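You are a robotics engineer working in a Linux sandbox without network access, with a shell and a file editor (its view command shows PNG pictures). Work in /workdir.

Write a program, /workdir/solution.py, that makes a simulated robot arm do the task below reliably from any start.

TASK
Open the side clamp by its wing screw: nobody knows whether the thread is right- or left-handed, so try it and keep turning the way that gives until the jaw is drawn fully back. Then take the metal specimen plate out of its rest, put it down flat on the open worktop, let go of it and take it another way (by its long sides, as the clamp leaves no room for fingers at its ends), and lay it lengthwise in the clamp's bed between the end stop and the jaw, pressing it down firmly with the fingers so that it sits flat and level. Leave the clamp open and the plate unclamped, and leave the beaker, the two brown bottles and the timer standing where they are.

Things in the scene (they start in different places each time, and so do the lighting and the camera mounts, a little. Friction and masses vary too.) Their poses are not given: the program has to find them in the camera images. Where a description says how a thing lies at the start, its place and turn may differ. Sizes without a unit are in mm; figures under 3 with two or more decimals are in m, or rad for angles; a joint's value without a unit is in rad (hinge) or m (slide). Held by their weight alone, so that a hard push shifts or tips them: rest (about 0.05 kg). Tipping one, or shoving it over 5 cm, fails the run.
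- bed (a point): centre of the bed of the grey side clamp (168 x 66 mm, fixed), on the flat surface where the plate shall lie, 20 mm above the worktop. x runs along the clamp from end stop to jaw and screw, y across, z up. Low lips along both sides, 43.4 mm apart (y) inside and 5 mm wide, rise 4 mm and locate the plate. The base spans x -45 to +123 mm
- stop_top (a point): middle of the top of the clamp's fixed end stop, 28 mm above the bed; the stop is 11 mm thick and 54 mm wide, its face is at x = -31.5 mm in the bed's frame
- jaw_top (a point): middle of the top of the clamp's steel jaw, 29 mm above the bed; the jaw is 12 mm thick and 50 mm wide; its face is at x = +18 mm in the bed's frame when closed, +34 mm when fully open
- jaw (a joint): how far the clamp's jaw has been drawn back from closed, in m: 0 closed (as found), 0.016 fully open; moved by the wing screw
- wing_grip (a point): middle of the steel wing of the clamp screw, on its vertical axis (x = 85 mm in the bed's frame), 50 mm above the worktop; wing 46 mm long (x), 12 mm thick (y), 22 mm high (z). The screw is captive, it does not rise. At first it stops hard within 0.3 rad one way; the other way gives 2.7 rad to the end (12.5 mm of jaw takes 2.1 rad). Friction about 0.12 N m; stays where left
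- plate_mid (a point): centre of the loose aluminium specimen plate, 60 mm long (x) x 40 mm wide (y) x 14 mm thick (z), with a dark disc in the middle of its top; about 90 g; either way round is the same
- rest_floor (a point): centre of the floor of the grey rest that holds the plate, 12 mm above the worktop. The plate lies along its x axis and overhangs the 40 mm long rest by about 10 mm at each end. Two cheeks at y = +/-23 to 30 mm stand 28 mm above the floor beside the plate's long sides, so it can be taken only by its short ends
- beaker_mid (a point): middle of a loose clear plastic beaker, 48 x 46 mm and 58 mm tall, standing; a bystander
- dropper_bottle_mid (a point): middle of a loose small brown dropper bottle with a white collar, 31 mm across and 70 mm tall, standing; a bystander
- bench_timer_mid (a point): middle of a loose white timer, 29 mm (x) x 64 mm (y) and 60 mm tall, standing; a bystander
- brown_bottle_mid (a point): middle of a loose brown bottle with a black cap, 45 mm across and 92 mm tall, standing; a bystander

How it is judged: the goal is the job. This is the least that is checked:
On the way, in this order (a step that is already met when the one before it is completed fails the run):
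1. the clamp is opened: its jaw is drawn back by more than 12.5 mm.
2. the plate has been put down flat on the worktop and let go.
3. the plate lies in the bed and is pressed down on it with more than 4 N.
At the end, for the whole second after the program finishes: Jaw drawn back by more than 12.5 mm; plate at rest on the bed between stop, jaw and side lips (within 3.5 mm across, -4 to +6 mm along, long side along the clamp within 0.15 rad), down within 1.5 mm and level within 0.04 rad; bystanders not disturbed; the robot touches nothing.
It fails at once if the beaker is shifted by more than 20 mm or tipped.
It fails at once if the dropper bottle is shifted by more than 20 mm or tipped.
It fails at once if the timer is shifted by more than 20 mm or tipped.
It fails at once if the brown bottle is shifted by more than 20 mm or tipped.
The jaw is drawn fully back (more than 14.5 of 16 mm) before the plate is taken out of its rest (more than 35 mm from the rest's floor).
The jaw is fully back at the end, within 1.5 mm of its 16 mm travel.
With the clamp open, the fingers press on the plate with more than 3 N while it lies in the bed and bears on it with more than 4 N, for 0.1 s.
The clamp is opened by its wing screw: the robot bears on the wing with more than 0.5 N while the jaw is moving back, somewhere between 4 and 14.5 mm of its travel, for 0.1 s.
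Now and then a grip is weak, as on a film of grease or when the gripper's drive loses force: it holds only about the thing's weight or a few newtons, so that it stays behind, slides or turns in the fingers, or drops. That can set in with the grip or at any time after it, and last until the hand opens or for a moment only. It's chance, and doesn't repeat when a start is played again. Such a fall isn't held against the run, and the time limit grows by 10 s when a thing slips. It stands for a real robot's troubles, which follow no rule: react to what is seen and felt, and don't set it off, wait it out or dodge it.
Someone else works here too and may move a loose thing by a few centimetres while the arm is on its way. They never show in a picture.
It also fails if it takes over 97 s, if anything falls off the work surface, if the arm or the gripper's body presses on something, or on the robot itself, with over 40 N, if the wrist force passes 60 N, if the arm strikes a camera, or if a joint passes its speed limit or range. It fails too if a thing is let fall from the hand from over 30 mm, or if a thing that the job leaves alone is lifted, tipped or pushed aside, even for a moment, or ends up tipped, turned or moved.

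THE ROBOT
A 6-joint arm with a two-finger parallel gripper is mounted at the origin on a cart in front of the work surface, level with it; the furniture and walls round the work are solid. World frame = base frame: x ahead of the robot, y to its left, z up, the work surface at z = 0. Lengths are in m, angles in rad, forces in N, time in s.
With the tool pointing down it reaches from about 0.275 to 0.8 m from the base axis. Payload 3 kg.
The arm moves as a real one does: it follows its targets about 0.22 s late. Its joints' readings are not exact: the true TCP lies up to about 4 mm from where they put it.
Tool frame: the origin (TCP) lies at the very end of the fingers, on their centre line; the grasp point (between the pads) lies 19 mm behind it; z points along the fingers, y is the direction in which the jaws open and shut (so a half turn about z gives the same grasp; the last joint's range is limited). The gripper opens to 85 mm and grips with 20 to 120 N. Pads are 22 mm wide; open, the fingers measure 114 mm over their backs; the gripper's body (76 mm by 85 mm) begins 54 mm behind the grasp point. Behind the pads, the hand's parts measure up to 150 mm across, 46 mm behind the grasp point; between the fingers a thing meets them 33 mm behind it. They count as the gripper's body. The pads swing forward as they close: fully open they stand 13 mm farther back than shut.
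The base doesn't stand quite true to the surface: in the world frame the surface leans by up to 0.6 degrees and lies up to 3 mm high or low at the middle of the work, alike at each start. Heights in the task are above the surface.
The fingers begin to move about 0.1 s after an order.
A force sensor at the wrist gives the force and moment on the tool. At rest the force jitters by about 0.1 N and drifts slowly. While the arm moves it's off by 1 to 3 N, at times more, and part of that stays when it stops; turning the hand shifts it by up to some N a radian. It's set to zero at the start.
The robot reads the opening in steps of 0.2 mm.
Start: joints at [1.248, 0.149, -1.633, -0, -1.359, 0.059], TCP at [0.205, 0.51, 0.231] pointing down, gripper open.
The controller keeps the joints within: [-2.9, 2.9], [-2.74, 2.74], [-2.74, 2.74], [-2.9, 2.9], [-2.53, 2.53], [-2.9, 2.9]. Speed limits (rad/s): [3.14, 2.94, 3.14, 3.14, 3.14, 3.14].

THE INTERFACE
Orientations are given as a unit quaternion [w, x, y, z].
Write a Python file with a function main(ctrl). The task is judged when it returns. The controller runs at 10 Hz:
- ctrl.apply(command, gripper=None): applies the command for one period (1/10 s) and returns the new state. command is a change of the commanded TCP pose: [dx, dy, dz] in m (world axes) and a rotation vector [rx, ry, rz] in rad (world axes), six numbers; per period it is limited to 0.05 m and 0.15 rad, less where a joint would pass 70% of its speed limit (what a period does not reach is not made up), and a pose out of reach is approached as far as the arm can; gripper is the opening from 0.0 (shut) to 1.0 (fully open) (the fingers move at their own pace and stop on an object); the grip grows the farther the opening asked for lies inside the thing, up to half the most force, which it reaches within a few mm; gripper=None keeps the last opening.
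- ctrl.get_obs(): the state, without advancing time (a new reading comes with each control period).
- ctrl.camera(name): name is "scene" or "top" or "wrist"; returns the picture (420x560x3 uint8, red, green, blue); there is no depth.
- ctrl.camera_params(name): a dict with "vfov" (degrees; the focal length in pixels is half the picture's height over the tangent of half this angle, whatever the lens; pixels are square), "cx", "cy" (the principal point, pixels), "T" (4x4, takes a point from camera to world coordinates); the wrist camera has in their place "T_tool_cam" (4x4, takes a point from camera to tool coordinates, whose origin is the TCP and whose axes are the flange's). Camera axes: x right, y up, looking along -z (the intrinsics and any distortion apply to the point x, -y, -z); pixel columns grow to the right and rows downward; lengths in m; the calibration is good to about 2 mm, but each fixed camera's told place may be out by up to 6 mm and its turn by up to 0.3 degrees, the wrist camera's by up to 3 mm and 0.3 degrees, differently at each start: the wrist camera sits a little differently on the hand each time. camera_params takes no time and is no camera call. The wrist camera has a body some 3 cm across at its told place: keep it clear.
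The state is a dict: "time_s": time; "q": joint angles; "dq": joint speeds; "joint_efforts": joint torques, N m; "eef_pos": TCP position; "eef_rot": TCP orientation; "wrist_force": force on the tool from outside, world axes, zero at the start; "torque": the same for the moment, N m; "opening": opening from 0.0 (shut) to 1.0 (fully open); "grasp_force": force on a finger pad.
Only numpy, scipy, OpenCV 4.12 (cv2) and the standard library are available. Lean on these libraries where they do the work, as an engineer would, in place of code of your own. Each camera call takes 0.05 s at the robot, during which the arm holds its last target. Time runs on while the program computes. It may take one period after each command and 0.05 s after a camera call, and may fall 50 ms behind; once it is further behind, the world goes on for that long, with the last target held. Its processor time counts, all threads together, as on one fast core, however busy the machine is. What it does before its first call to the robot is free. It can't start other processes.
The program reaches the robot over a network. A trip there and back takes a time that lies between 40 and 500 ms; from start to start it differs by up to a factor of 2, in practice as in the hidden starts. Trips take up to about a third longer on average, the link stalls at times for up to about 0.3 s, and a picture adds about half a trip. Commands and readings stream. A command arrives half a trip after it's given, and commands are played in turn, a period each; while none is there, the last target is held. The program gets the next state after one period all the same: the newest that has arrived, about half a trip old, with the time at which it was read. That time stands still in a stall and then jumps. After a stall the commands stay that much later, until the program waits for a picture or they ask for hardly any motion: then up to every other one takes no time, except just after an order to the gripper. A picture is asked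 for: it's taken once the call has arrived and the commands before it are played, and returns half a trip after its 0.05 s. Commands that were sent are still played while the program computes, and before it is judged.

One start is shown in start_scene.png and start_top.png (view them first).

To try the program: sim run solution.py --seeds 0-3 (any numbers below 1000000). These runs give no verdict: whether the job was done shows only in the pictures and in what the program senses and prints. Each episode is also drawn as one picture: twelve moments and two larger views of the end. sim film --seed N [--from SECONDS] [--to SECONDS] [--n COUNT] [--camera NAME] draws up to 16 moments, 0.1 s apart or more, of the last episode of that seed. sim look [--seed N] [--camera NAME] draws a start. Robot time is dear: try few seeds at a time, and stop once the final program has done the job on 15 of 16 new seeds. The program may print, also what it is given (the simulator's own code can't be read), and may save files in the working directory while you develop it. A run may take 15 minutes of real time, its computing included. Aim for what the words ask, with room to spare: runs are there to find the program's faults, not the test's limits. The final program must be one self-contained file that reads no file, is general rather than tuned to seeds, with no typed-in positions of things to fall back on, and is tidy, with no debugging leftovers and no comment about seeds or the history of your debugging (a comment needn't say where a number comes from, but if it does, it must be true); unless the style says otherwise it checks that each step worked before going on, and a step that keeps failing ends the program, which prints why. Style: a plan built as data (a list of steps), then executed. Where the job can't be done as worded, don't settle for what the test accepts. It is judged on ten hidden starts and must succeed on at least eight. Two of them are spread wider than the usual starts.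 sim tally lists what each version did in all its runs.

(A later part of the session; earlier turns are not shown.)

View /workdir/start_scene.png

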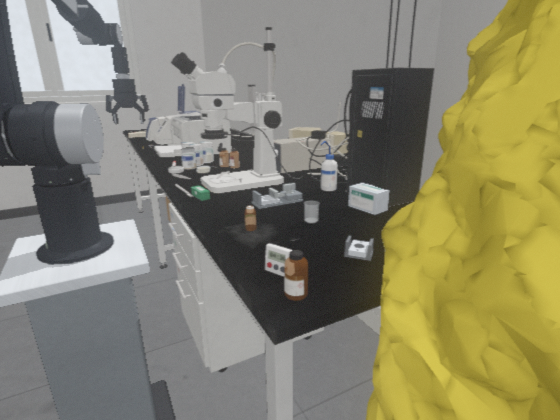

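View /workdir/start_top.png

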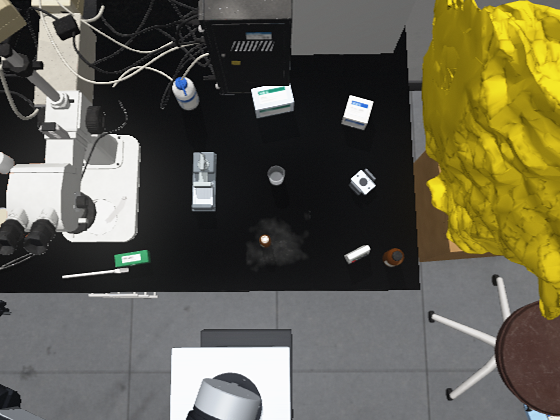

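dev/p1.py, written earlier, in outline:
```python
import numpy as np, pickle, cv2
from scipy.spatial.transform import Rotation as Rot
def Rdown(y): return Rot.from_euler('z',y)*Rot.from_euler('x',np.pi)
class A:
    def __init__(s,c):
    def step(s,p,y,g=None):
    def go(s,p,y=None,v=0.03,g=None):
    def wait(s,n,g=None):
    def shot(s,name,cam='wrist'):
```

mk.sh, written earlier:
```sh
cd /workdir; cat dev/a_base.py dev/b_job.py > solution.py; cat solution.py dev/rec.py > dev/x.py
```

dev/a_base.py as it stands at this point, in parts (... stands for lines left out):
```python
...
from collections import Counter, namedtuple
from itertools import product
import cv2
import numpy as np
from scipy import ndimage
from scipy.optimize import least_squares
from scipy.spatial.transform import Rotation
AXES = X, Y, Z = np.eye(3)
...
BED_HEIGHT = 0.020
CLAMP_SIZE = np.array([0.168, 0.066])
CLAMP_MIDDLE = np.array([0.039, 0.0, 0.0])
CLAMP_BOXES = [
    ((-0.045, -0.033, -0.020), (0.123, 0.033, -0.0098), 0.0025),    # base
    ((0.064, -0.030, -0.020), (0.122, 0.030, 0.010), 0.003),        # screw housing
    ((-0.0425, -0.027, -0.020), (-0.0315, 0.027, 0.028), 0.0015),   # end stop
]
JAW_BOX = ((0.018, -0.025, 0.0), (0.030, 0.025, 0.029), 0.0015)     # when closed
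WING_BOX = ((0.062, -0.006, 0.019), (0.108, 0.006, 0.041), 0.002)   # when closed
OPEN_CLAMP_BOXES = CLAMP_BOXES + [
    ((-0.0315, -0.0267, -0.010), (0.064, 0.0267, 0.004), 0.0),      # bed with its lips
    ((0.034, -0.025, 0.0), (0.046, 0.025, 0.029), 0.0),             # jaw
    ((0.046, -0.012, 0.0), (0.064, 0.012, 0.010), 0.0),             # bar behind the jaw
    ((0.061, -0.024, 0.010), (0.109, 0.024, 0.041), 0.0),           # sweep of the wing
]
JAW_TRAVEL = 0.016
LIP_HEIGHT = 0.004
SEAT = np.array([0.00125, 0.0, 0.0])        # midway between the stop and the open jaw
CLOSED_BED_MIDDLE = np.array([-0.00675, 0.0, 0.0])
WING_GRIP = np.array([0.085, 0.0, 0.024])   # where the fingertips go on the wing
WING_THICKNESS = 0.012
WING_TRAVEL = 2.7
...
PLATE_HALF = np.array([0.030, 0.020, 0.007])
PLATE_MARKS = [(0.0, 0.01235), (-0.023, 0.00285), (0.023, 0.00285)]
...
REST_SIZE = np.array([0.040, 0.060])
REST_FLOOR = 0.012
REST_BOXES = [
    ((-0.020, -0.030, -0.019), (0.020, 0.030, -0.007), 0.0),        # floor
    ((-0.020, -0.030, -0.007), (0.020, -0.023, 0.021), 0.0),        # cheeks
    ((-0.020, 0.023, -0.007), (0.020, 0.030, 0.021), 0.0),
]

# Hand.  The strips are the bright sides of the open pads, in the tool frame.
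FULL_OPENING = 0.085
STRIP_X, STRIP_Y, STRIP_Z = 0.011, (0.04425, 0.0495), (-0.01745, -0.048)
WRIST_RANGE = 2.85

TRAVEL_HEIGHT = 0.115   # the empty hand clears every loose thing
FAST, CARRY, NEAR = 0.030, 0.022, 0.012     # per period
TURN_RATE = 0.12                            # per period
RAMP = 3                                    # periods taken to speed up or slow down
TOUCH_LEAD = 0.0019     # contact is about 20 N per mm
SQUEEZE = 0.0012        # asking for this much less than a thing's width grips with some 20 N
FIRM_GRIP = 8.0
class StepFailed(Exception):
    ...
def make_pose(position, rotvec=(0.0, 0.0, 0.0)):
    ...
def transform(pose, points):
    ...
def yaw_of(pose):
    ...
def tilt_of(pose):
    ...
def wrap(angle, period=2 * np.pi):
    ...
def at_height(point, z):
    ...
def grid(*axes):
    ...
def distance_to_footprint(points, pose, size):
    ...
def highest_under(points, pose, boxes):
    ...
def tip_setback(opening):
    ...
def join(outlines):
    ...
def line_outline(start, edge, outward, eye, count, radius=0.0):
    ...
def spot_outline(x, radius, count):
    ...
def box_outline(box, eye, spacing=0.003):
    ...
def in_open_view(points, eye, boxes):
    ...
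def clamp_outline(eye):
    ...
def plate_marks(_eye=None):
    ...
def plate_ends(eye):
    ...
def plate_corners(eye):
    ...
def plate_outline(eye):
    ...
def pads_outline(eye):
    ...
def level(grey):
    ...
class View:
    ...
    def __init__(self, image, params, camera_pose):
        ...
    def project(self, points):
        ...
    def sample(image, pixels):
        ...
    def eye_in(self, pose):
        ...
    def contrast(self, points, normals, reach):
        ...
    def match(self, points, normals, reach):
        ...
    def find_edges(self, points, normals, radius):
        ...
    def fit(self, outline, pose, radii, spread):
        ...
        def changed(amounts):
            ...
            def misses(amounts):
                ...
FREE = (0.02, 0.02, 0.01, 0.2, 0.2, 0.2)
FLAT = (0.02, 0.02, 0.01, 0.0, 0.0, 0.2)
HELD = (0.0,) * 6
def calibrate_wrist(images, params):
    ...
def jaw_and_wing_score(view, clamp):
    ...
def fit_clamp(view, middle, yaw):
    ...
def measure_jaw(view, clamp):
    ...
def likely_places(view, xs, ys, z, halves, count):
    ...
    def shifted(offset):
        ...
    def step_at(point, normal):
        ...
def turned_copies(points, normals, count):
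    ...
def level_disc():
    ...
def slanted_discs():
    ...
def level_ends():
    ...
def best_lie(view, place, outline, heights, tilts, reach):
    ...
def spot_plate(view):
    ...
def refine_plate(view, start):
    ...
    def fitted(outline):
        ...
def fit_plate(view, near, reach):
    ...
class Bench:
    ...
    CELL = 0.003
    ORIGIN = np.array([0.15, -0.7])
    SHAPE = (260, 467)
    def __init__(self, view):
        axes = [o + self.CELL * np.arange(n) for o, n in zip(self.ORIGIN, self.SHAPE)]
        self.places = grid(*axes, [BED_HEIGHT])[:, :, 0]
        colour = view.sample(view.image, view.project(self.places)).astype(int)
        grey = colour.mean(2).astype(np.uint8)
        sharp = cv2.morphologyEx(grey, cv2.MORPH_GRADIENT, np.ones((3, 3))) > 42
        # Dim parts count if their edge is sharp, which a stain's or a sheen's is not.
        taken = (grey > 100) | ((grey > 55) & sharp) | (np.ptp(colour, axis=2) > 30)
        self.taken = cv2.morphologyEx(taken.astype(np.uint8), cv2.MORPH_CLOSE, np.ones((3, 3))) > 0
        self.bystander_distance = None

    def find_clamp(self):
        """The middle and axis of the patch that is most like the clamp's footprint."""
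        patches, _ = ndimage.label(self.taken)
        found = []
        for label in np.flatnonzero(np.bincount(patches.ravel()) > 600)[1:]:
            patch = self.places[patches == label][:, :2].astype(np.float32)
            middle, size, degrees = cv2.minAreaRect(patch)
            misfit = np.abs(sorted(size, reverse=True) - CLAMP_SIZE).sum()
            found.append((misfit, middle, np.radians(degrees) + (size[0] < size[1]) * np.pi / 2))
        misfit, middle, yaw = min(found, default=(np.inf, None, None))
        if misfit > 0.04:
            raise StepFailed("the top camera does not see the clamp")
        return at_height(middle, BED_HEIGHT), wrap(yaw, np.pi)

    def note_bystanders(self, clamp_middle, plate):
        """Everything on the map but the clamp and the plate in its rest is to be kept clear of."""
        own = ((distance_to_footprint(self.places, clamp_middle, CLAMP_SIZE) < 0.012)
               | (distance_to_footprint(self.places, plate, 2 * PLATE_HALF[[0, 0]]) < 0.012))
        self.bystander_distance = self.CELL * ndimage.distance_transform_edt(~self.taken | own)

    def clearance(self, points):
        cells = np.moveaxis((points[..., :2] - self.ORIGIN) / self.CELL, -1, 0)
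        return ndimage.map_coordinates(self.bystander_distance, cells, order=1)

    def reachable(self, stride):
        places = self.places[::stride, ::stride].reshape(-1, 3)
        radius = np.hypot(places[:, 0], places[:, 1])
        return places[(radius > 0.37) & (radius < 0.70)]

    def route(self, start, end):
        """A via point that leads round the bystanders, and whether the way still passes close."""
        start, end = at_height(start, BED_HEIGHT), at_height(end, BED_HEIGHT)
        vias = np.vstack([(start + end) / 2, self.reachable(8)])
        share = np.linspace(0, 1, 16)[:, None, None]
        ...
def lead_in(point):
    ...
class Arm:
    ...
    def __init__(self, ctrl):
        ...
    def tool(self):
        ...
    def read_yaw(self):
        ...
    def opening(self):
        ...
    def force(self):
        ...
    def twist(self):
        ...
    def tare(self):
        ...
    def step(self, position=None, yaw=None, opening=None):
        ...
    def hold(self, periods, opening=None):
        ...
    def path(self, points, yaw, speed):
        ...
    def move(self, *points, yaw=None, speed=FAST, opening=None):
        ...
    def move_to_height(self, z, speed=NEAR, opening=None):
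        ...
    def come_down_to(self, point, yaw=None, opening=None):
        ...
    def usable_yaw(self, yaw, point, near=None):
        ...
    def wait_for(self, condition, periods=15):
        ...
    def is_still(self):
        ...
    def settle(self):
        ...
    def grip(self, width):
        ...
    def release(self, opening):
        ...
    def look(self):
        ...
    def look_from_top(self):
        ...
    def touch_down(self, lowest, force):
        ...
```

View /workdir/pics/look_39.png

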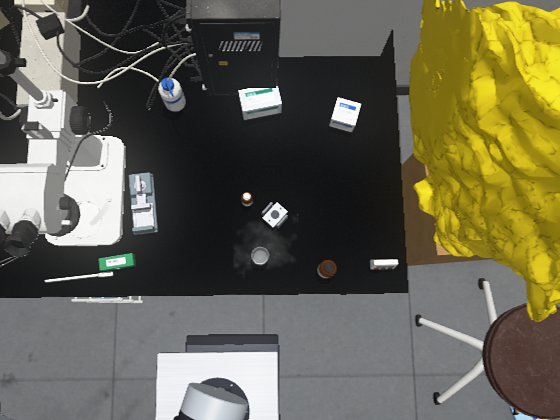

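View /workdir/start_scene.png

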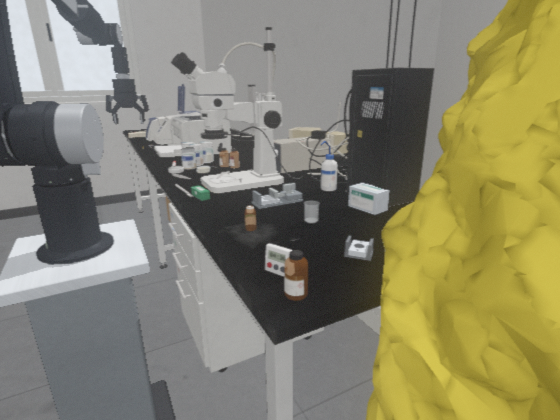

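```bash
cd /workdir && cat dev/t10.py; cat dev/t2.py | head -30; cat dev/mk.sh; head -5 dev/looks.txt; ls pics | wc -l; ls dev/rec | wc -l; sim --help
```

```text
import sys;sys.path.insert(0,'dev')
from t2 import *
p=pickle.load(open('dev/p0.pkl','rb'))['top'][1];ims=[]
fs=open('dev/looks.txt').read().split()+[f'pics/look_{i}.png' for i in range(1,13)]
for f in fs:
    im=cv2.imread(f)[...,::-1].copy();v=View(im,p,p['T']);b=Bench(v);m,y=b.find_clamp()
    d=[]
    for g in(.6,.8,1.3):
        try:m2,y2=Bench(View(np.clip(im*g,0,255).astype('u1'),p,p['T'])).find_clamp();d.append(int(np.linalg.norm(m2-m)*1e3))
        except StepFailed:d.append('X')
    print(d,end=' ')
    ims.append((b.taken*255).astype('u1')[::-1,::-1][20:230,130:420])
cv2.imwrite('/tmp/m.png',np.vstack([np.hstack(ims[i:i+6]) for i in range(0,36,6)]))
import sys,pickle,time;sys.path.insert(0,'.')
from solution import *
cv2.setNumThreads(1)
np.set_printoptions(precision=1,suppress=True,linewidth=200,floatmode='fixed')
def tool(o): return make_pose(o['eef_pos'],Rotation.from_quat(o['eef_rot'],scalar_first=True).as_rotvec())
def load(t):
    sh,log=pickle.load(open(f'dev/rec/{t}.pkl','rb'));wp=sh[1][2]
    C=calibrate_wrist([sh[1][1],sh[2][1]],wp);return sh,log,wp,C
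if __name__=='__main__':
  for t,idx in(('52592',(6,7,9)),('56672',range(5,12))):
    sh,log,wp,C=load(t)
    for i in idx:
        s=sh[i];near=at_height(s[3]['eef_pos'],min(.019,s[3]['eef_pos'][2]) if s[3]['grasp_force']==0 else s[3]['eef_pos'][2]+.002);out=[]
        for g in(1,1.15,1.3,1.6,2.2):
            v=View(np.clip(s[1]*float(g),0,255).astype('u1'),wp,tool(s[3])@C);t0=time.process_time();p=fit_plate(v,near,.07)
            out.append('None' if p is None else f'{p[:3,3]*1e3} {wrap(yaw_of(p),np.pi):.3f} {tilt_of(p):.2f} {time.process_time()-t0:.1f}s')
        print(t,i,' | '.join(out))
cd /workdir; cat dev/a_base.py dev/b_job.py > solution.py; cat solution.py dev/rec.py > dev/x.py
/workdir/pics/look_15.png
/workdir/pics/look_16.png
/workdir/pics/look_17.png
/workdir/pics/look_18.png
/workdir/pics/look_19.png
85
15
usage: sim [-h] {run,look,film,tally} ...

positional arguments:
  {run,look,film,tally}

options:
  -h, --help            show this help message and exit
```

```bash
cd /workdir && cat > dev/t20.py <<'E'
import sys;sys.path.insert(0,'dev')
from t2 import *
P=pickle.load(open('dev/p0.pkl','rb'));p=P['top'][1]
print(np.round(p['T'],3))
im=cv2.imread('pics/look_39.png')[...,::-1].copy();v=View(im,p,p['T']);b=Bench(v)
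col=v.sample(im,v.project(b.places))
big=cv2.morphologyEx(b.taken.astype('u1'),cv2.MORPH_OPEN,np.ones((27,27)))
f=lambda a:cv2.resize(np.ascontiguousarray(a[::-1,::-1]),None,fx=2,fy=2,interpolation=0)
g=lambda m:np.repeat((m*255).astype('u1')[...,None],3,2)
o=np.vstack([f(col[...,::-1]),f(g(b.taken*.4+big*.6))])
cv2.imwrite('/tmp/m.png',o)
sh,log=pickle.load(open('dev/rec/02887.pkl','rb'))
print([s[0] for s in sh])
a=[s for s in sh if s[0]=='top'];c=[s for s in sh if s[0]=='scene']
cv2.imwrite('/tmp/n.png',np.hstack([cv2.resize(a[0][1][60:330,0:200,::-1],None,fx=3,fy=3),cv2.resize(c[-1][1][0:270,80:340,::-1],None,fx=3,fy=3)]))
E
python3 dev/t20.py
```

View /tmp/m.png

View /tmp/n.png

```text
[[ 0.0  1.0 -0.2  0.3]
 [-1.0  0.0  0.0 -0.1]
 [ 0.0  0.2  1.0  1.5]
 [ 0.0  0.0  0.0  1.0]]
['top', 'wrist', 'wrist', 'wrist', 'top', 'scene']
```

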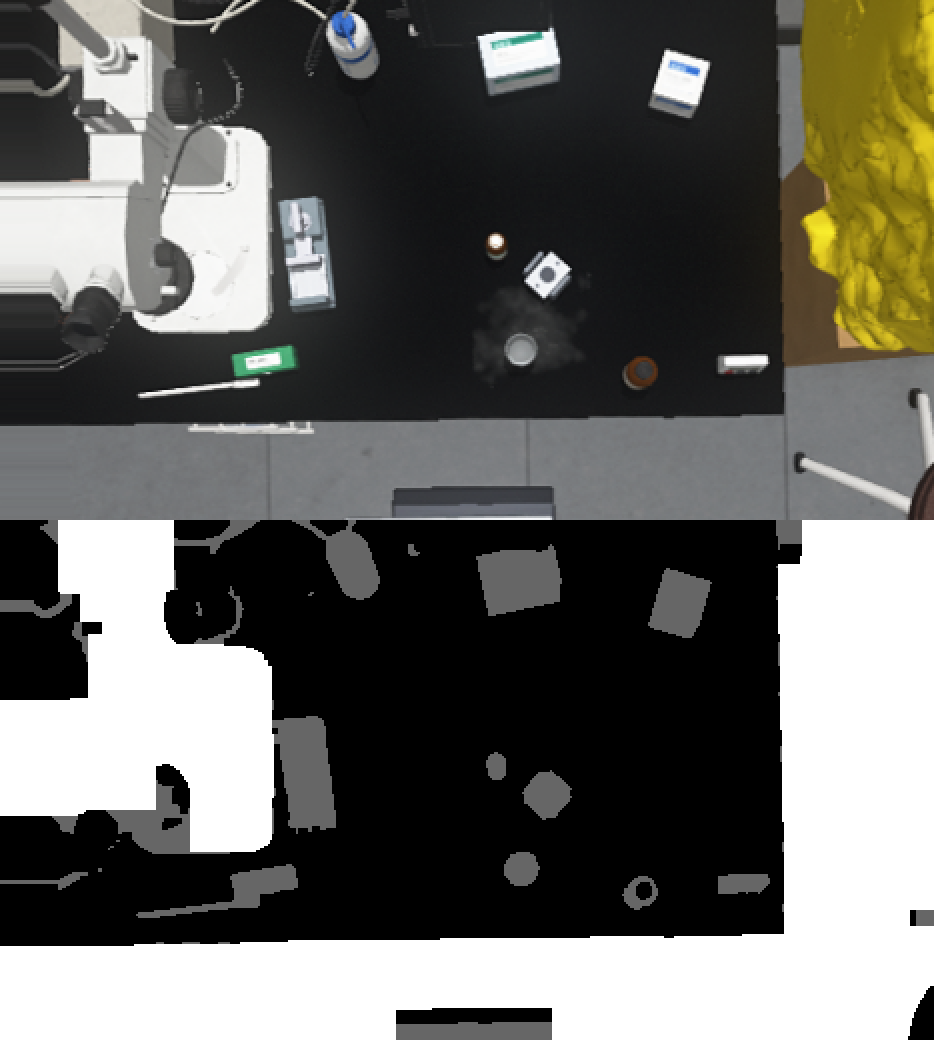

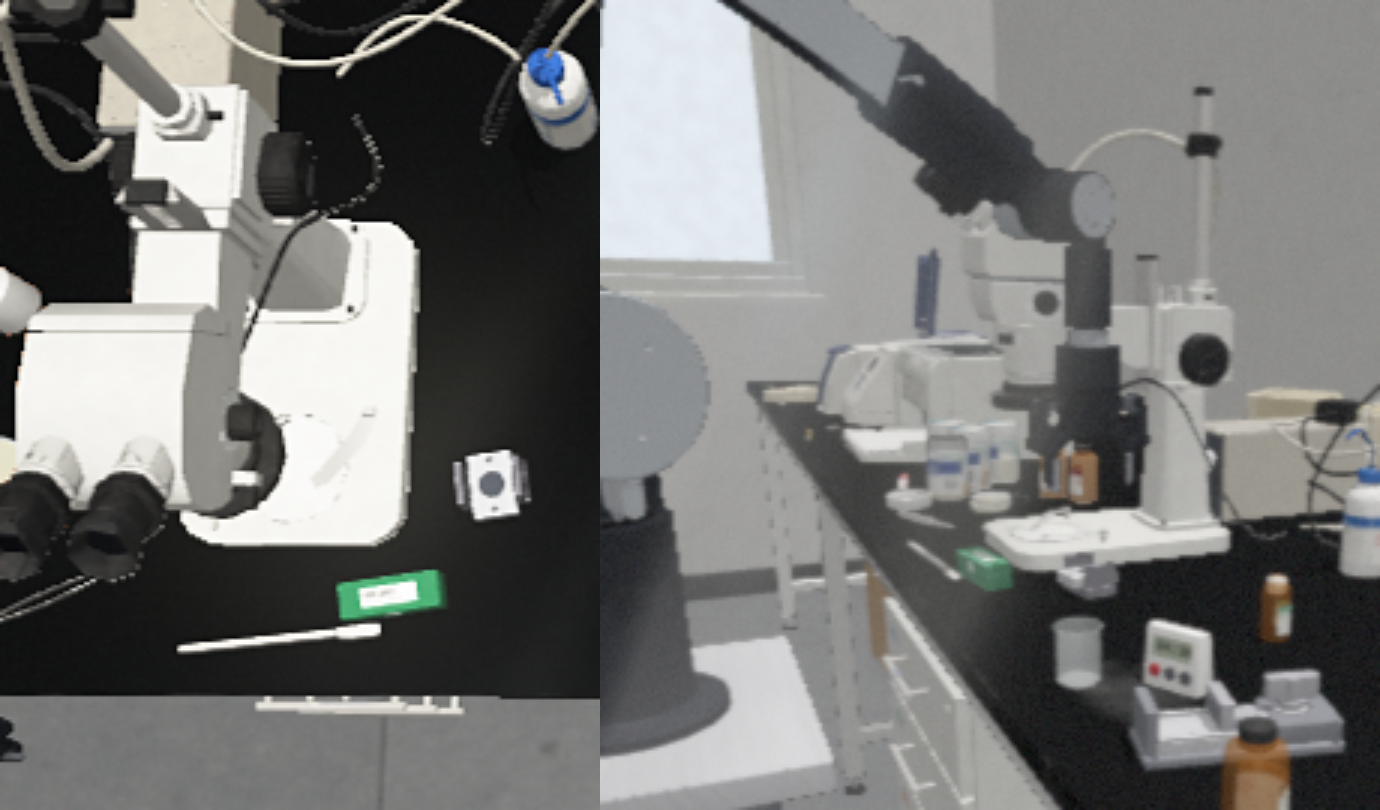

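```bash
cd /workdir && sed -n 355,374p dev/a_base.py && cat dev/rec.py && cat dev/fault.py && cp dev/a_base.py dev/a_old.py && cp dev/b_job.py dev/b_old.py && cat > dev/p1.py <<'E'
def patch(f):
    s=[open(f).read()]
    def rep(a,b):
        assert s[0].count(a)==1,(s[0].count(a),a); s[0]=s[0].replace(a,b)
    def between(a,b,c):
        i=s[0].index(a);j=s[0].index(b,i);s[0]=s[0][:i]+c+s[0][j:]
    return rep,between,lambda:open(f,'w').write(s[0])
E
cat > /tmp/p.py <<'E'
import sys;sys.path.insert(0,'dev')
from p1 import patch
rep,between,save=patch('dev/a_base.py')
between('    def find_clamp(self):','    def clearance(self','''    def find_clamp(self):
        """The middle and axis of the place that is taken like the clamp and free all round."""
        radius = np.hypot(self.places[..., 0], self.places[..., 1])
        taken, span = self.taken.astype(np.float32), self.CELL * np.arange(-35, 36)
        offsets, found = grid(span, span, [0.0])[:, :, 0], []
        for yaw in np.arange(0, np.pi, 0.06):
            distance = distance_to_footprint(offsets, make_pose(0 * Z, yaw * Z), CLAMP_SIZE)
            inside, rim = distance == 0, (distance > 0.003) & (distance < 0.012)
            scores = cv2.filter2D(taken, -1, inside / inside.sum() - rim / rim.sum())
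            scores[(radius < REACH[0]) | (radius > REACH[1])] = 0
            found.append((scores.max(), yaw, scores.argmax()))
        score, yaw, cell = max(found)
        if score < 0.55:
            raise StepFailed("the top camera does not see the clamp")
        return self.places.reshape(-1, 3)[cell], yaw

    def note_bystanders(self, clamp_middle, plate):
        """Everything on the map but the clamp and the plate in its rest is to be kept clear of.

        Whatever is wider than any loose thing counts as tall equipment.
        """
        own = ((distance_to_footprint(self.places, clamp_middle, CLAMP_SIZE) < 0.012)
               | (distance_to_footprint(self.places, plate, 2 * PLATE_HALF[[0, 0]]) < 0.012))
        self.bystander_distance = self.CELL * ndimage.distance_transform_edt(~self.taken | own)
        wide = cv2.morphologyEx((self.taken & ~own).astype(np.uint8), cv2.MORPH_OPEN,
                                np.ones((29, 29)))
        self.equipment = self.places[wide > 0]

''')
rep("        self.bystander_distance = None\n","        self.bystander_distance = self.equipment = None\n")
rep("WRIST_RANGE = 2.85\n","WRIST_RANGE = 2.85\nREACH = (0.275, 0.8)\n")
save()
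E
python3 /tmp/p.py; sh dev/mk.sh
cat > dev/t21.py <<'E'
import sys,glob;sys.path.insert(0,'dev')
from t2 import *
import a_old
p=pickle.load(open('dev/p0.pkl','rb'))['top'][1]
fs=open('dev/looks.txt').read().split()+[f'pics/look_{i}.png' for i in list(range(1,13))+[39]]
for f in fs:
    im=cv2.imread(f)[...,::-1].copy();v=View(im,p,p['T']);t0=time.process_time();b=Bench(v);m,y=b.find_clamp();dt=time.process_time()-t0
    mo,yo=a_old.Bench(v).find_clamp()
    d=[]
    for g in(.6,.8,1.3,1.6):
        try:m2,y2=Bench(View(np.clip(im*g,0,255).astype('u1'),p,p['T'])).find_clamp();d.append(int(np.linalg.norm(m2-m)*1e3))
        except StepFailed:d.append('X')
    pl=spot_plate(v);b.note_bystanders(make_pose(m,y*Z),pl);e=b.equipment;e=e[(e[:,0]>.45)&(e[:,0]<.7)&(e[:,1]>0)]
    print(f[-7:],m[:2]*1e3,f'{y:.2f}',(m-mo)[:2]*1e3,f'{wrap(y-yo,np.pi):.2f} {dt:.2f}s',d,pl[:2,3]*1e3,f'edge {e[:,1].min():.3f}')
E
python3 dev/t21.py
```

```text

def measure_jaw(view, clamp):
    """How far the jaw is drawn back, from where its far end stands out against the worktop."""
    clamp, _ = view.fit(clamp_outline, clamp, (4, 2), FLAT)
    eye = view.eye_in(clamp)
    travels = np.arange(-0.003, JAW_TRAVEL + 0.003, 0.0002)
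    scores = []
    for travel in travels:
        shift = travel * X
        points, normals = box_outline(JAW_BOX, eye - shift, 0.001)
        points += shift
        clear = in_open_view(points + 0.001 * normals, eye, CLAMP_BOXES)
        if not clear.any():
            raise StepFailed("the jaw does not stand out against the worktop")
        scores.append(view.match(transform(clamp, points[clear]),
                                 normals[clear] @ clamp[:3, :3].T, 0.0007))
    return travels[scores > np.max(scores) - 0.05].mean()


def likely_places(view, xs, ys, z, halves, count):


class _Rec:
    def __init__(s,c): s.c=c;s.shots=[];s.log=[]
    def get_obs(s): return s.c.get_obs()
    def camera_params(s,n): return s.c.camera_params(n)
    def camera(s,n):
        im=s.c.camera(n);s.shots.append((n,im,s.c.camera_params(n),s.c.get_obs()));return im
    def apply(s,c,g=None):
        o=s.c.apply(c,g);s.log.append((np.array(c),g,o));return o
_main=main
def main(ctrl):
    import pickle
    np.set_printoptions(precision=4,suppress=True,linewidth=200)
    r=_Rec(ctrl)
    try: _main(r)
    finally:
        tag='%05d'%(int(r.shots[0][1].astype(int).sum())%100000)
        print('tag',tag)
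        pickle.dump((r.shots,r.log),open('/workdir/dev/rec/%s.pkl'%tag,'wb'))


class _Fault:
    """Dev harness: lets go of the plate by itself at a chosen moment."""
    def __init__(s,c,when): s.c=c;s.when=list(when);s.g=1;s.n=0;s.t=0;s.off=0;s.o=c.get_obs();s.w=0
    def get_obs(s): return s.c.get_obs()
    def camera_params(s,n): return s.c.camera_params(n)
    def camera(s,n): return s.c.camera(n)
    def apply(s,c,g=None):
        if g is not None: s.g=g
        w=round(s.g*85)
        if w!=s.w: s.w=w;s.t=0;s.p0=s.o['eef_pos']
        s.t+=1
        if s.when and not s.off and s.w==s.when[0][0] and s.o['grasp_force']>5 and s.when[0][1](s):
            s.off=s.when.pop(0)[2];print('   FAULT at %.1f'%s.o['time_s'],s.o['eef_pos'])
        if s.off:
            s.off-=1;g=s.g+(.05 if s.w>20 else .15) if s.off else s.g
        s.o=s.c.apply(c,g);return s.o
_main2=main
def main(ctrl):
    _main2(_Fault(ctrl,WHEN))
_15.png [672.0 113.0] 2.70 [ 0.5 -0.8] -0.01 2.32s [3, 0, 0, 0] [ 592.0 -285.0] edge 0.293
_16.png [ 576.0 -310.0] 0.06 [0.2 1.3] -0.00 1.86s [0, 0, 0, 0] [433.0 -15.0] edge 0.275
_17.png [543.0 161.0] 3.00 [1.2 0.1] 0.01 1.86s [0, 0, 0, 3] [ 469.0 -372.0] edge 0.251
_18.png [ 603.0 -265.0] 0.30 [1.7 1.2] -0.03 1.93s [0, 0, 0, 0] [481.0  75.0] edge 0.284
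_19.png [543.0 101.0] 2.82 [-1.8  0.4] 0.02 1.96s [0, 0, 0, 0] [ 619.0 -288.0] edge 0.263
_20.png [576.0 119.0] 0.06 [0.5 0.4] 0.02 1.87s [0, 0, 0, 0] [ 613.0 -234.0] edge 0.257
_21.png [ 549.0 -298.0] 3.12 [-0.5  0.9] 0.03 1.93s [0, 0, 0, 3] [580.0 141.0] edge 0.293
_22.png [483.0 119.0] 0.24 [-1.2  0.9] 0.01 2.01s [3, 3, 0, 0] [ 508.0 -342.0] edge 0.263
_23.png [678.0 -19.0] 3.00 [0.4 0.7] 0.02 2.02s [0, 0, 0, 0] [ 520.0 -423.0] edge 0.260
_24.png [ 459.0 -370.0] 3.00 [0.5 1.7] 0.02 2.00s [0, 3, 0, 3] [520.0  75.0] edge 0.272
_25.png [ 549.0 -331.0] 3.12 [-0.5 -0.5] -0.00 1.97s [3, 0, 0, 0] [451.0  42.0] edge 0.275
_26.png [573.0 128.0] 0.18 [-1.4  0.8] 0.01 2.45s [241, 0, 0, 0] [ 553.0 -399.0] edge 0.260
_27.png [555.0  83.0] 2.70 [-0.8 -0.1] -0.01 2.48s [0, 0, 0, 0] [ 592.0 -231.0] edge 0.251
_28.png [558.0 -10.0] 0.06 [-1.1 -0.2] -0.01 2.65s [0, 0, 0, 0] [ 508.0 -171.0] edge 0.272
_29.png [ 570.0 -286.0] 0.18 [-0.1  0.6] 0.00 1.98s [0, 0, 0, 0] [562.0  27.0] edge 0.269
_30.png [ 588.0 -247.0] 0.30 [1.2 1.4] 0.01 2.72s [3, 0, 0, 0] [493.0  30.0] edge 0.266
_31.png [582.0 170.0] 0.36 [0.2 1.0] -0.02 1.97s [0, 0, 0, 0] [ 607.0 -276.0] edge 0.296
_32.png [525.0  -4.0] 3.00 [-0.0 -0.2] 0.00 2.00s [0, 0, 0, 0] [ 598.0 -234.0] edge 0.251
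_33.png [ 495.0 -292.0] 2.88 [ 1.1 -1.3] 0.01 1.91s [0, 0, 0, 0] [547.0  96.0] edge 0.278
_34.png [630.0   8.0] 2.88 [0.4 0.4] 0.03 2.15s [0, 0, 0, 0] [ 493.0 -306.0] edge 0.290
_35.png [663.0 116.0] 0.18 [0.8 1.0] 0.03 1.86s [0, 0, 0, 0] [ 550.0 -189.0] edge 0.296
_36.png [612.0 -13.0] 0.06 [ 0.2 -1.1] -0.02 1.86s [3, 0, 0, 0] [ 637.0 -177.0] edge 0.290
_37.png [651.0 -28.0] 2.88 [0.0 0.3] -0.03 1.81s [0, 0, 0, 0] [ 496.0 -285.0] edge 0.293
_38.png [ 429.0 -373.0] 2.82 [ 0.9 -0.1] -0.03 1.85s [0, 0, 0, 0] [601.0 -24.0] edge 0.278
k_1.png [480.0  65.0] 2.70 [-1.8  1.0] -0.00 1.91s [3, 0, 0, 0] [ 499.0 -294.0] edge 0.260
k_2.png [ 642.0 -220.0] 0.42 [ 1.1 -0.3] -0.00 1.91s [0, 0, 3, 3] [526.0 192.0] edge 0.287
k_3.png [585.0  41.0] 2.82 [-0.6 -0.8] 0.02 1.97s [0, 0, 0, 0] [ 592.0 -303.0] edge 0.269
k_4.png [ 513.0 -298.0] 0.06 [-1.1 -1.1] -0.03 2.43s [0, 0, 0, 0] [571.0  39.0] edge 0.266
k_5.png [609.0 -28.0] 2.82 [1.4 0.6] 0.03 2.16s [0, 0, 3, 3] [ 487.0 -369.0] edge 0.287
k_6.png [ 525.0 -358.0] 3.00 [-1.6  0.8] 0.02 2.04s [4, 0, 0, 0] [478.0 177.0] edge 0.269
k_7.png [507.0 134.0] 3.00 [ 0.3 -0.9] -0.01 2.16s [0, 0, 0, 0] [ 649.0 -174.0] edge 0.272
k_8.png [ 570.0 -241.0] 2.88 [ 0.5 -0.2] -0.03 2.21s [0, 0, 0, 0] [562.0 201.0] edge 0.305
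k_9.png [585.0  95.0] 0.30 [-1.3  0.6] 0.01 2.24s [0, 3, 0, 0] [ 463.0 -318.0] edge 0.278
_10.png [ 534.0 -328.0] 0.24 [-0.7  1.3] -0.00 2.02s [3, 3, 0, 0] [442.0 153.0] edge 0.251
_11.png [543.0  98.0] 2.88 [-0.5  0.3] 0.03 1.91s [0, 0, 0, 0] [ 523.0 -306.0] edge 0.290
_12.png [498.0 107.0] 2.70 [ 1.3 -1.4] -0.00 1.96s [3, 0, 0, 0] [ 571.0 -210.0] edge 0.269
_39.png [546.0 239.0] 0.12 [-338.3   56.0] -0.50 1.96s [3, 3, 0, 3] [ 517.0 -123.0] edge 0.293
```

```bash
cd /workdir && cat > dev/t22.py <<'E'
import sys,glob;sys.path.insert(0,'dev')
from t2 import *
p=pickle.load(open('dev/p0.pkl','rb'))['top'][1]
fs=open('dev/looks.txt').read().split()+[f'pics/look_{i}.png' for i in list(range(1,13))+[39]]
def fc(self):
    places = self.places[::2, ::2]
    radius = np.hypot(places[..., 0], places[..., 1])
    taken = cv2.blur(self.taken.astype(np.float32),(2,2))[::2,::2]
    span = 2*self.CELL * np.arange(-18, 19)
    offsets, S = grid(span, span, [0.0])[:, :, 0], []
    for yaw in np.arange(0, np.pi, 0.06):
        pose=make_pose(0*Z,yaw*Z)
        d = distance_to_footprint(offsets, pose, CLAMP_SIZE-0.024)
        inside, rim = (d>0)&(d<0.012), (d > 0.015) & (d < 0.024)
        s = cv2.filter2D(taken, -1, np.float32(inside / inside.sum() - rim / rim.sum()))
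        s[(radius < REACH[0]) | (radius > REACH[1])] = 0
        S.append(s)
    S=np.array(S);m=S.max(0);c=places.reshape(-1,3)[m.argmax()]
    return c,m.max(),m[np.linalg.norm(places-c,axis=2)>.1].max(),.06*S.reshape(len(S),-1).max(1).argmax()
for f in fs:
    im=cv2.imread(f)[...,::-1].copy();o=[]
    b=Bench(View(im,p,p['T']));m,y=b.find_clamp()
    for g in(.6,.8,1,1.3,1.6):
        b=Bench(View(np.clip(im*float(g),0,255).astype('u1'),p,p['T']));t0=time.process_time();c,s,s2,y2=fc(b);o.append(f'{np.linalg.norm(c-m)*1e3:3.0f} {wrap(y-y2,np.pi):5.2f} {s:.2f}/{s2:.2f}')
    print(f[-7:],' | '.join(o),f'{time.process_time()-t0:.2f}')
E
python3 dev/t22.py
```

```text
_15.png   7 -0.06 0.78/0.52 |   3 -0.06 0.90/0.55 |   3 -0.06 0.92/0.45 |   3 -0.06 0.92/0.42 |   3 -0.06 0.89/0.46 0.95
_16.png   0  0.00 0.83/0.56 |   0  0.00 0.88/0.52 |   0  0.00 0.92/0.46 |   0  0.00 0.94/0.48 |   0  0.00 0.95/0.47 0.96
_17.png   4  0.00 0.77/0.54 |   4  0.00 0.88/0.53 |   4  0.00 0.89/0.45 |   4  0.00 0.89/0.49 |   4  0.00 0.88/0.48 1.00
_18.png   4  0.00 0.84/0.57 |   4  0.00 0.85/0.54 |   4  0.00 0.85/0.55 |   4  0.00 0.86/0.46 |   4  0.00 0.86/0.47 0.92
_19.png   4  0.00 0.82/0.53 |   4  0.00 0.84/0.48 |   4  0.00 0.85/0.47 |   4  0.00 0.84/0.48 |   4  0.00 0.83/0.44 0.96
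_20.png   7  0.00 0.79/0.57 |   3  0.00 0.86/0.56 |   3  0.00 0.91/0.57 |   3  0.00 0.93/0.51 |   3  0.00 0.94/0.48 0.94
_21.png   3  0.00 0.86/0.52 |   3  0.00 0.92/0.46 |   3  0.00 0.95/0.43 |   3  0.00 0.96/0.44 |   3  0.00 0.97/0.43 0.92
_22.png   4  0.00 0.88/0.54 |   4  0.00 0.90/0.55 |   4  0.00 0.90/0.53 |   4  0.00 0.90/0.47 |   4  0.00 0.90/0.48 0.95
_23.png   3  0.00 0.75/0.55 |   3  0.00 0.87/0.52 |   3  0.00 0.92/0.53 |   3  0.00 0.91/0.45 |   3  0.00 0.90/0.44 0.95
_24.png   3  0.00 0.92/0.59 |   3  0.00 0.95/0.53 |   3  0.00 0.95/0.44 |   3  0.00 0.94/0.44 |   3  0.00 0.93/0.44 0.95
_25.png   4  0.00 0.69/0.58 |   4  0.00 0.80/0.57 |   4  0.00 0.95/0.44 |   4  0.00 0.94/0.47 |   4  0.00 0.94/0.47 1.01
_26.png 243 -1.44 0.53/0.49 |   3  0.00 0.75/0.45 |   3  0.00 0.93/0.46 |   3  0.00 0.94/0.48 |   3  0.00 0.94/0.45 0.94
_27.png   4 -0.06 0.80/0.57 |   4 -0.06 0.88/0.58 |   4 -0.06 0.90/0.46 |   4 -0.06 0.90/0.50 |   4 -0.06 0.90/0.68 0.93
_28.png   0  0.00 0.87/0.60 |   0  0.00 0.91/0.55 |   0  0.00 0.92/0.54 |   0  0.00 0.93/0.45 |   0  0.00 0.93/0.45 0.95
_29.png   0  0.00 0.90/0.55 |   0  0.00 0.94/0.56 |   0  0.00 0.94/0.53 |   0  0.00 0.93/0.50 |   0  0.00 0.93/0.49 1.32
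_30.png   7  0.00 0.84/0.60 |   3  0.00 0.86/0.56 |   3  0.00 0.87/0.56 |   3  0.00 0.87/0.47 |   3  0.00 0.87/0.44 1.09
_31.png   0  0.00 0.89/0.59 |   0  0.00 0.91/0.52 |   0  0.00 0.91/0.45 |   0  0.00 0.90/0.44 |   0 -0.06 0.88/0.45 1.22
_32.png   3  0.00 0.80/0.46 |   3  0.00 0.88/0.47 |   3  0.00 0.93/0.47 |   3  0.00 0.93/0.47 |   3  0.00 0.92/0.46 1.00
_33.png   3  0.00 0.85/0.60 |   3  0.00 0.85/0.53 |   3  0.00 0.86/0.48 |   3  0.00 0.86/0.48 |   3  0.00 0.86/0.47 0.93
_34.png   6  0.00 0.65/0.54 |   0  0.00 0.82/0.53 |   0  0.00 0.89/0.50 |   0  0.00 0.90/0.45 |   0  0.00 0.90/0.45 1.05
_35.png   3  0.06 0.84/0.55 |   3  0.00 0.90/0.57 |   3  0.00 0.90/0.57 |   3  0.00 0.90/0.53 |   3  0.00 0.90/0.49 1.53
_36.png 342  0.08 0.55/0.53 |   3  0.00 0.89/0.52 |   3  0.00 0.93/0.45 |   3  0.00 0.95/0.49 |   3  0.00 0.96/0.46 1.37
_37.png   3 -0.06 0.84/0.54 |   3 -0.06 0.89/0.54 |   3  0.00 0.89/0.51 |   3  0.00 0.90/0.49 |   3 -0.06 0.88/0.48 1.60
_38.png   4  0.00 0.72/0.55 |   4  0.00 0.82/0.52 |   4 -0.06 0.87/0.47 |   4 -0.06 0.88/0.50 |   4 -0.06 0.88/0.47 1.26
k_1.png   3  0.00 0.82/0.57 |   3  0.00 0.88/0.53 |   3  0.00 0.88/0.45 |   3  0.00 0.88/0.48 |   3  0.00 0.87/0.47 1.06
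k_2.png   0  0.00 0.76/0.57 |   0  0.00 0.89/0.48 |   0  0.00 0.91/0.45 |   0  0.00 0.91/0.46 |   0  0.00 0.90/0.46 1.01
k_3.png   4  0.06 0.73/0.57 |   4  0.00 0.87/0.57 |   4  0.00 0.90/0.57 |   4  0.00 0.92/0.49 |   4  0.00 0.91/0.47 1.02
k_4.png   3  0.00 0.86/0.58 |   3  0.00 0.87/0.55 |   3  0.00 0.88/0.46 |   3  0.00 0.90/0.48 |   3  0.00 0.88/0.46 1.00
k_5.png   3  0.06 0.90/0.55 |   3  0.06 0.91/0.55 |   3  0.06 0.89/0.54 |   3  0.06 0.89/0.46 |   3  0.06 0.89/0.48 1.04
k_6.png   3  0.00 0.83/0.54 |   3  0.00 0.92/0.54 |   3  0.00 0.95/0.53 |   3  0.00 0.96/0.48 |   3  0.00 0.96/0.46 1.10
k_7.png   3  0.00 0.91/0.57 |   3  0.00 0.91/0.55 |   3  0.00 0.91/0.51 |   3  0.00 0.91/0.49 |   3  0.00 0.90/0.46 1.00
k_8.png   3 -0.06 0.87/0.54 |   3 -0.06 0.91/0.55 |   3 -0.06 0.92/0.54 |   3 -0.06 0.91/0.50 |   3 -0.06 0.91/0.47 1.08
k_9.png   4  0.00 0.86/0.57 |   4  0.00 0.90/0.54 |   4  0.00 0.90/0.54 |   4  0.00 0.90/0.50 |   4  0.00 0.89/0.47 1.02
_10.png   6  0.00 0.84/0.55 |   0  0.00 0.89/0.54 |   0  0.00 0.94/0.52 |   0  0.00 0.96/0.46 |   0  0.00 0.96/0.56 0.96
_11.png   3  0.00 0.56/0.54 |   3  0.00 0.91/0.48 |   3  0.00 0.92/0.50 |   3  0.00 0.93/0.51 |   3  0.00 0.92/0.46 1.58
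_12.png   3  0.00 0.69/0.53 |   3  0.00 0.84/0.51 |   3  0.00 0.91/0.51 |   3  0.00 0.94/0.45 |   3  0.00 0.93/0.45 1.70
_39.png   7  0.00 0.60/0.53 |   7  0.00 0.87/0.47 |   7  0.00 0.84/0.44 |   3  0.00 0.74/0.46 |   3  0.06 0.68/0.48 1.03
```

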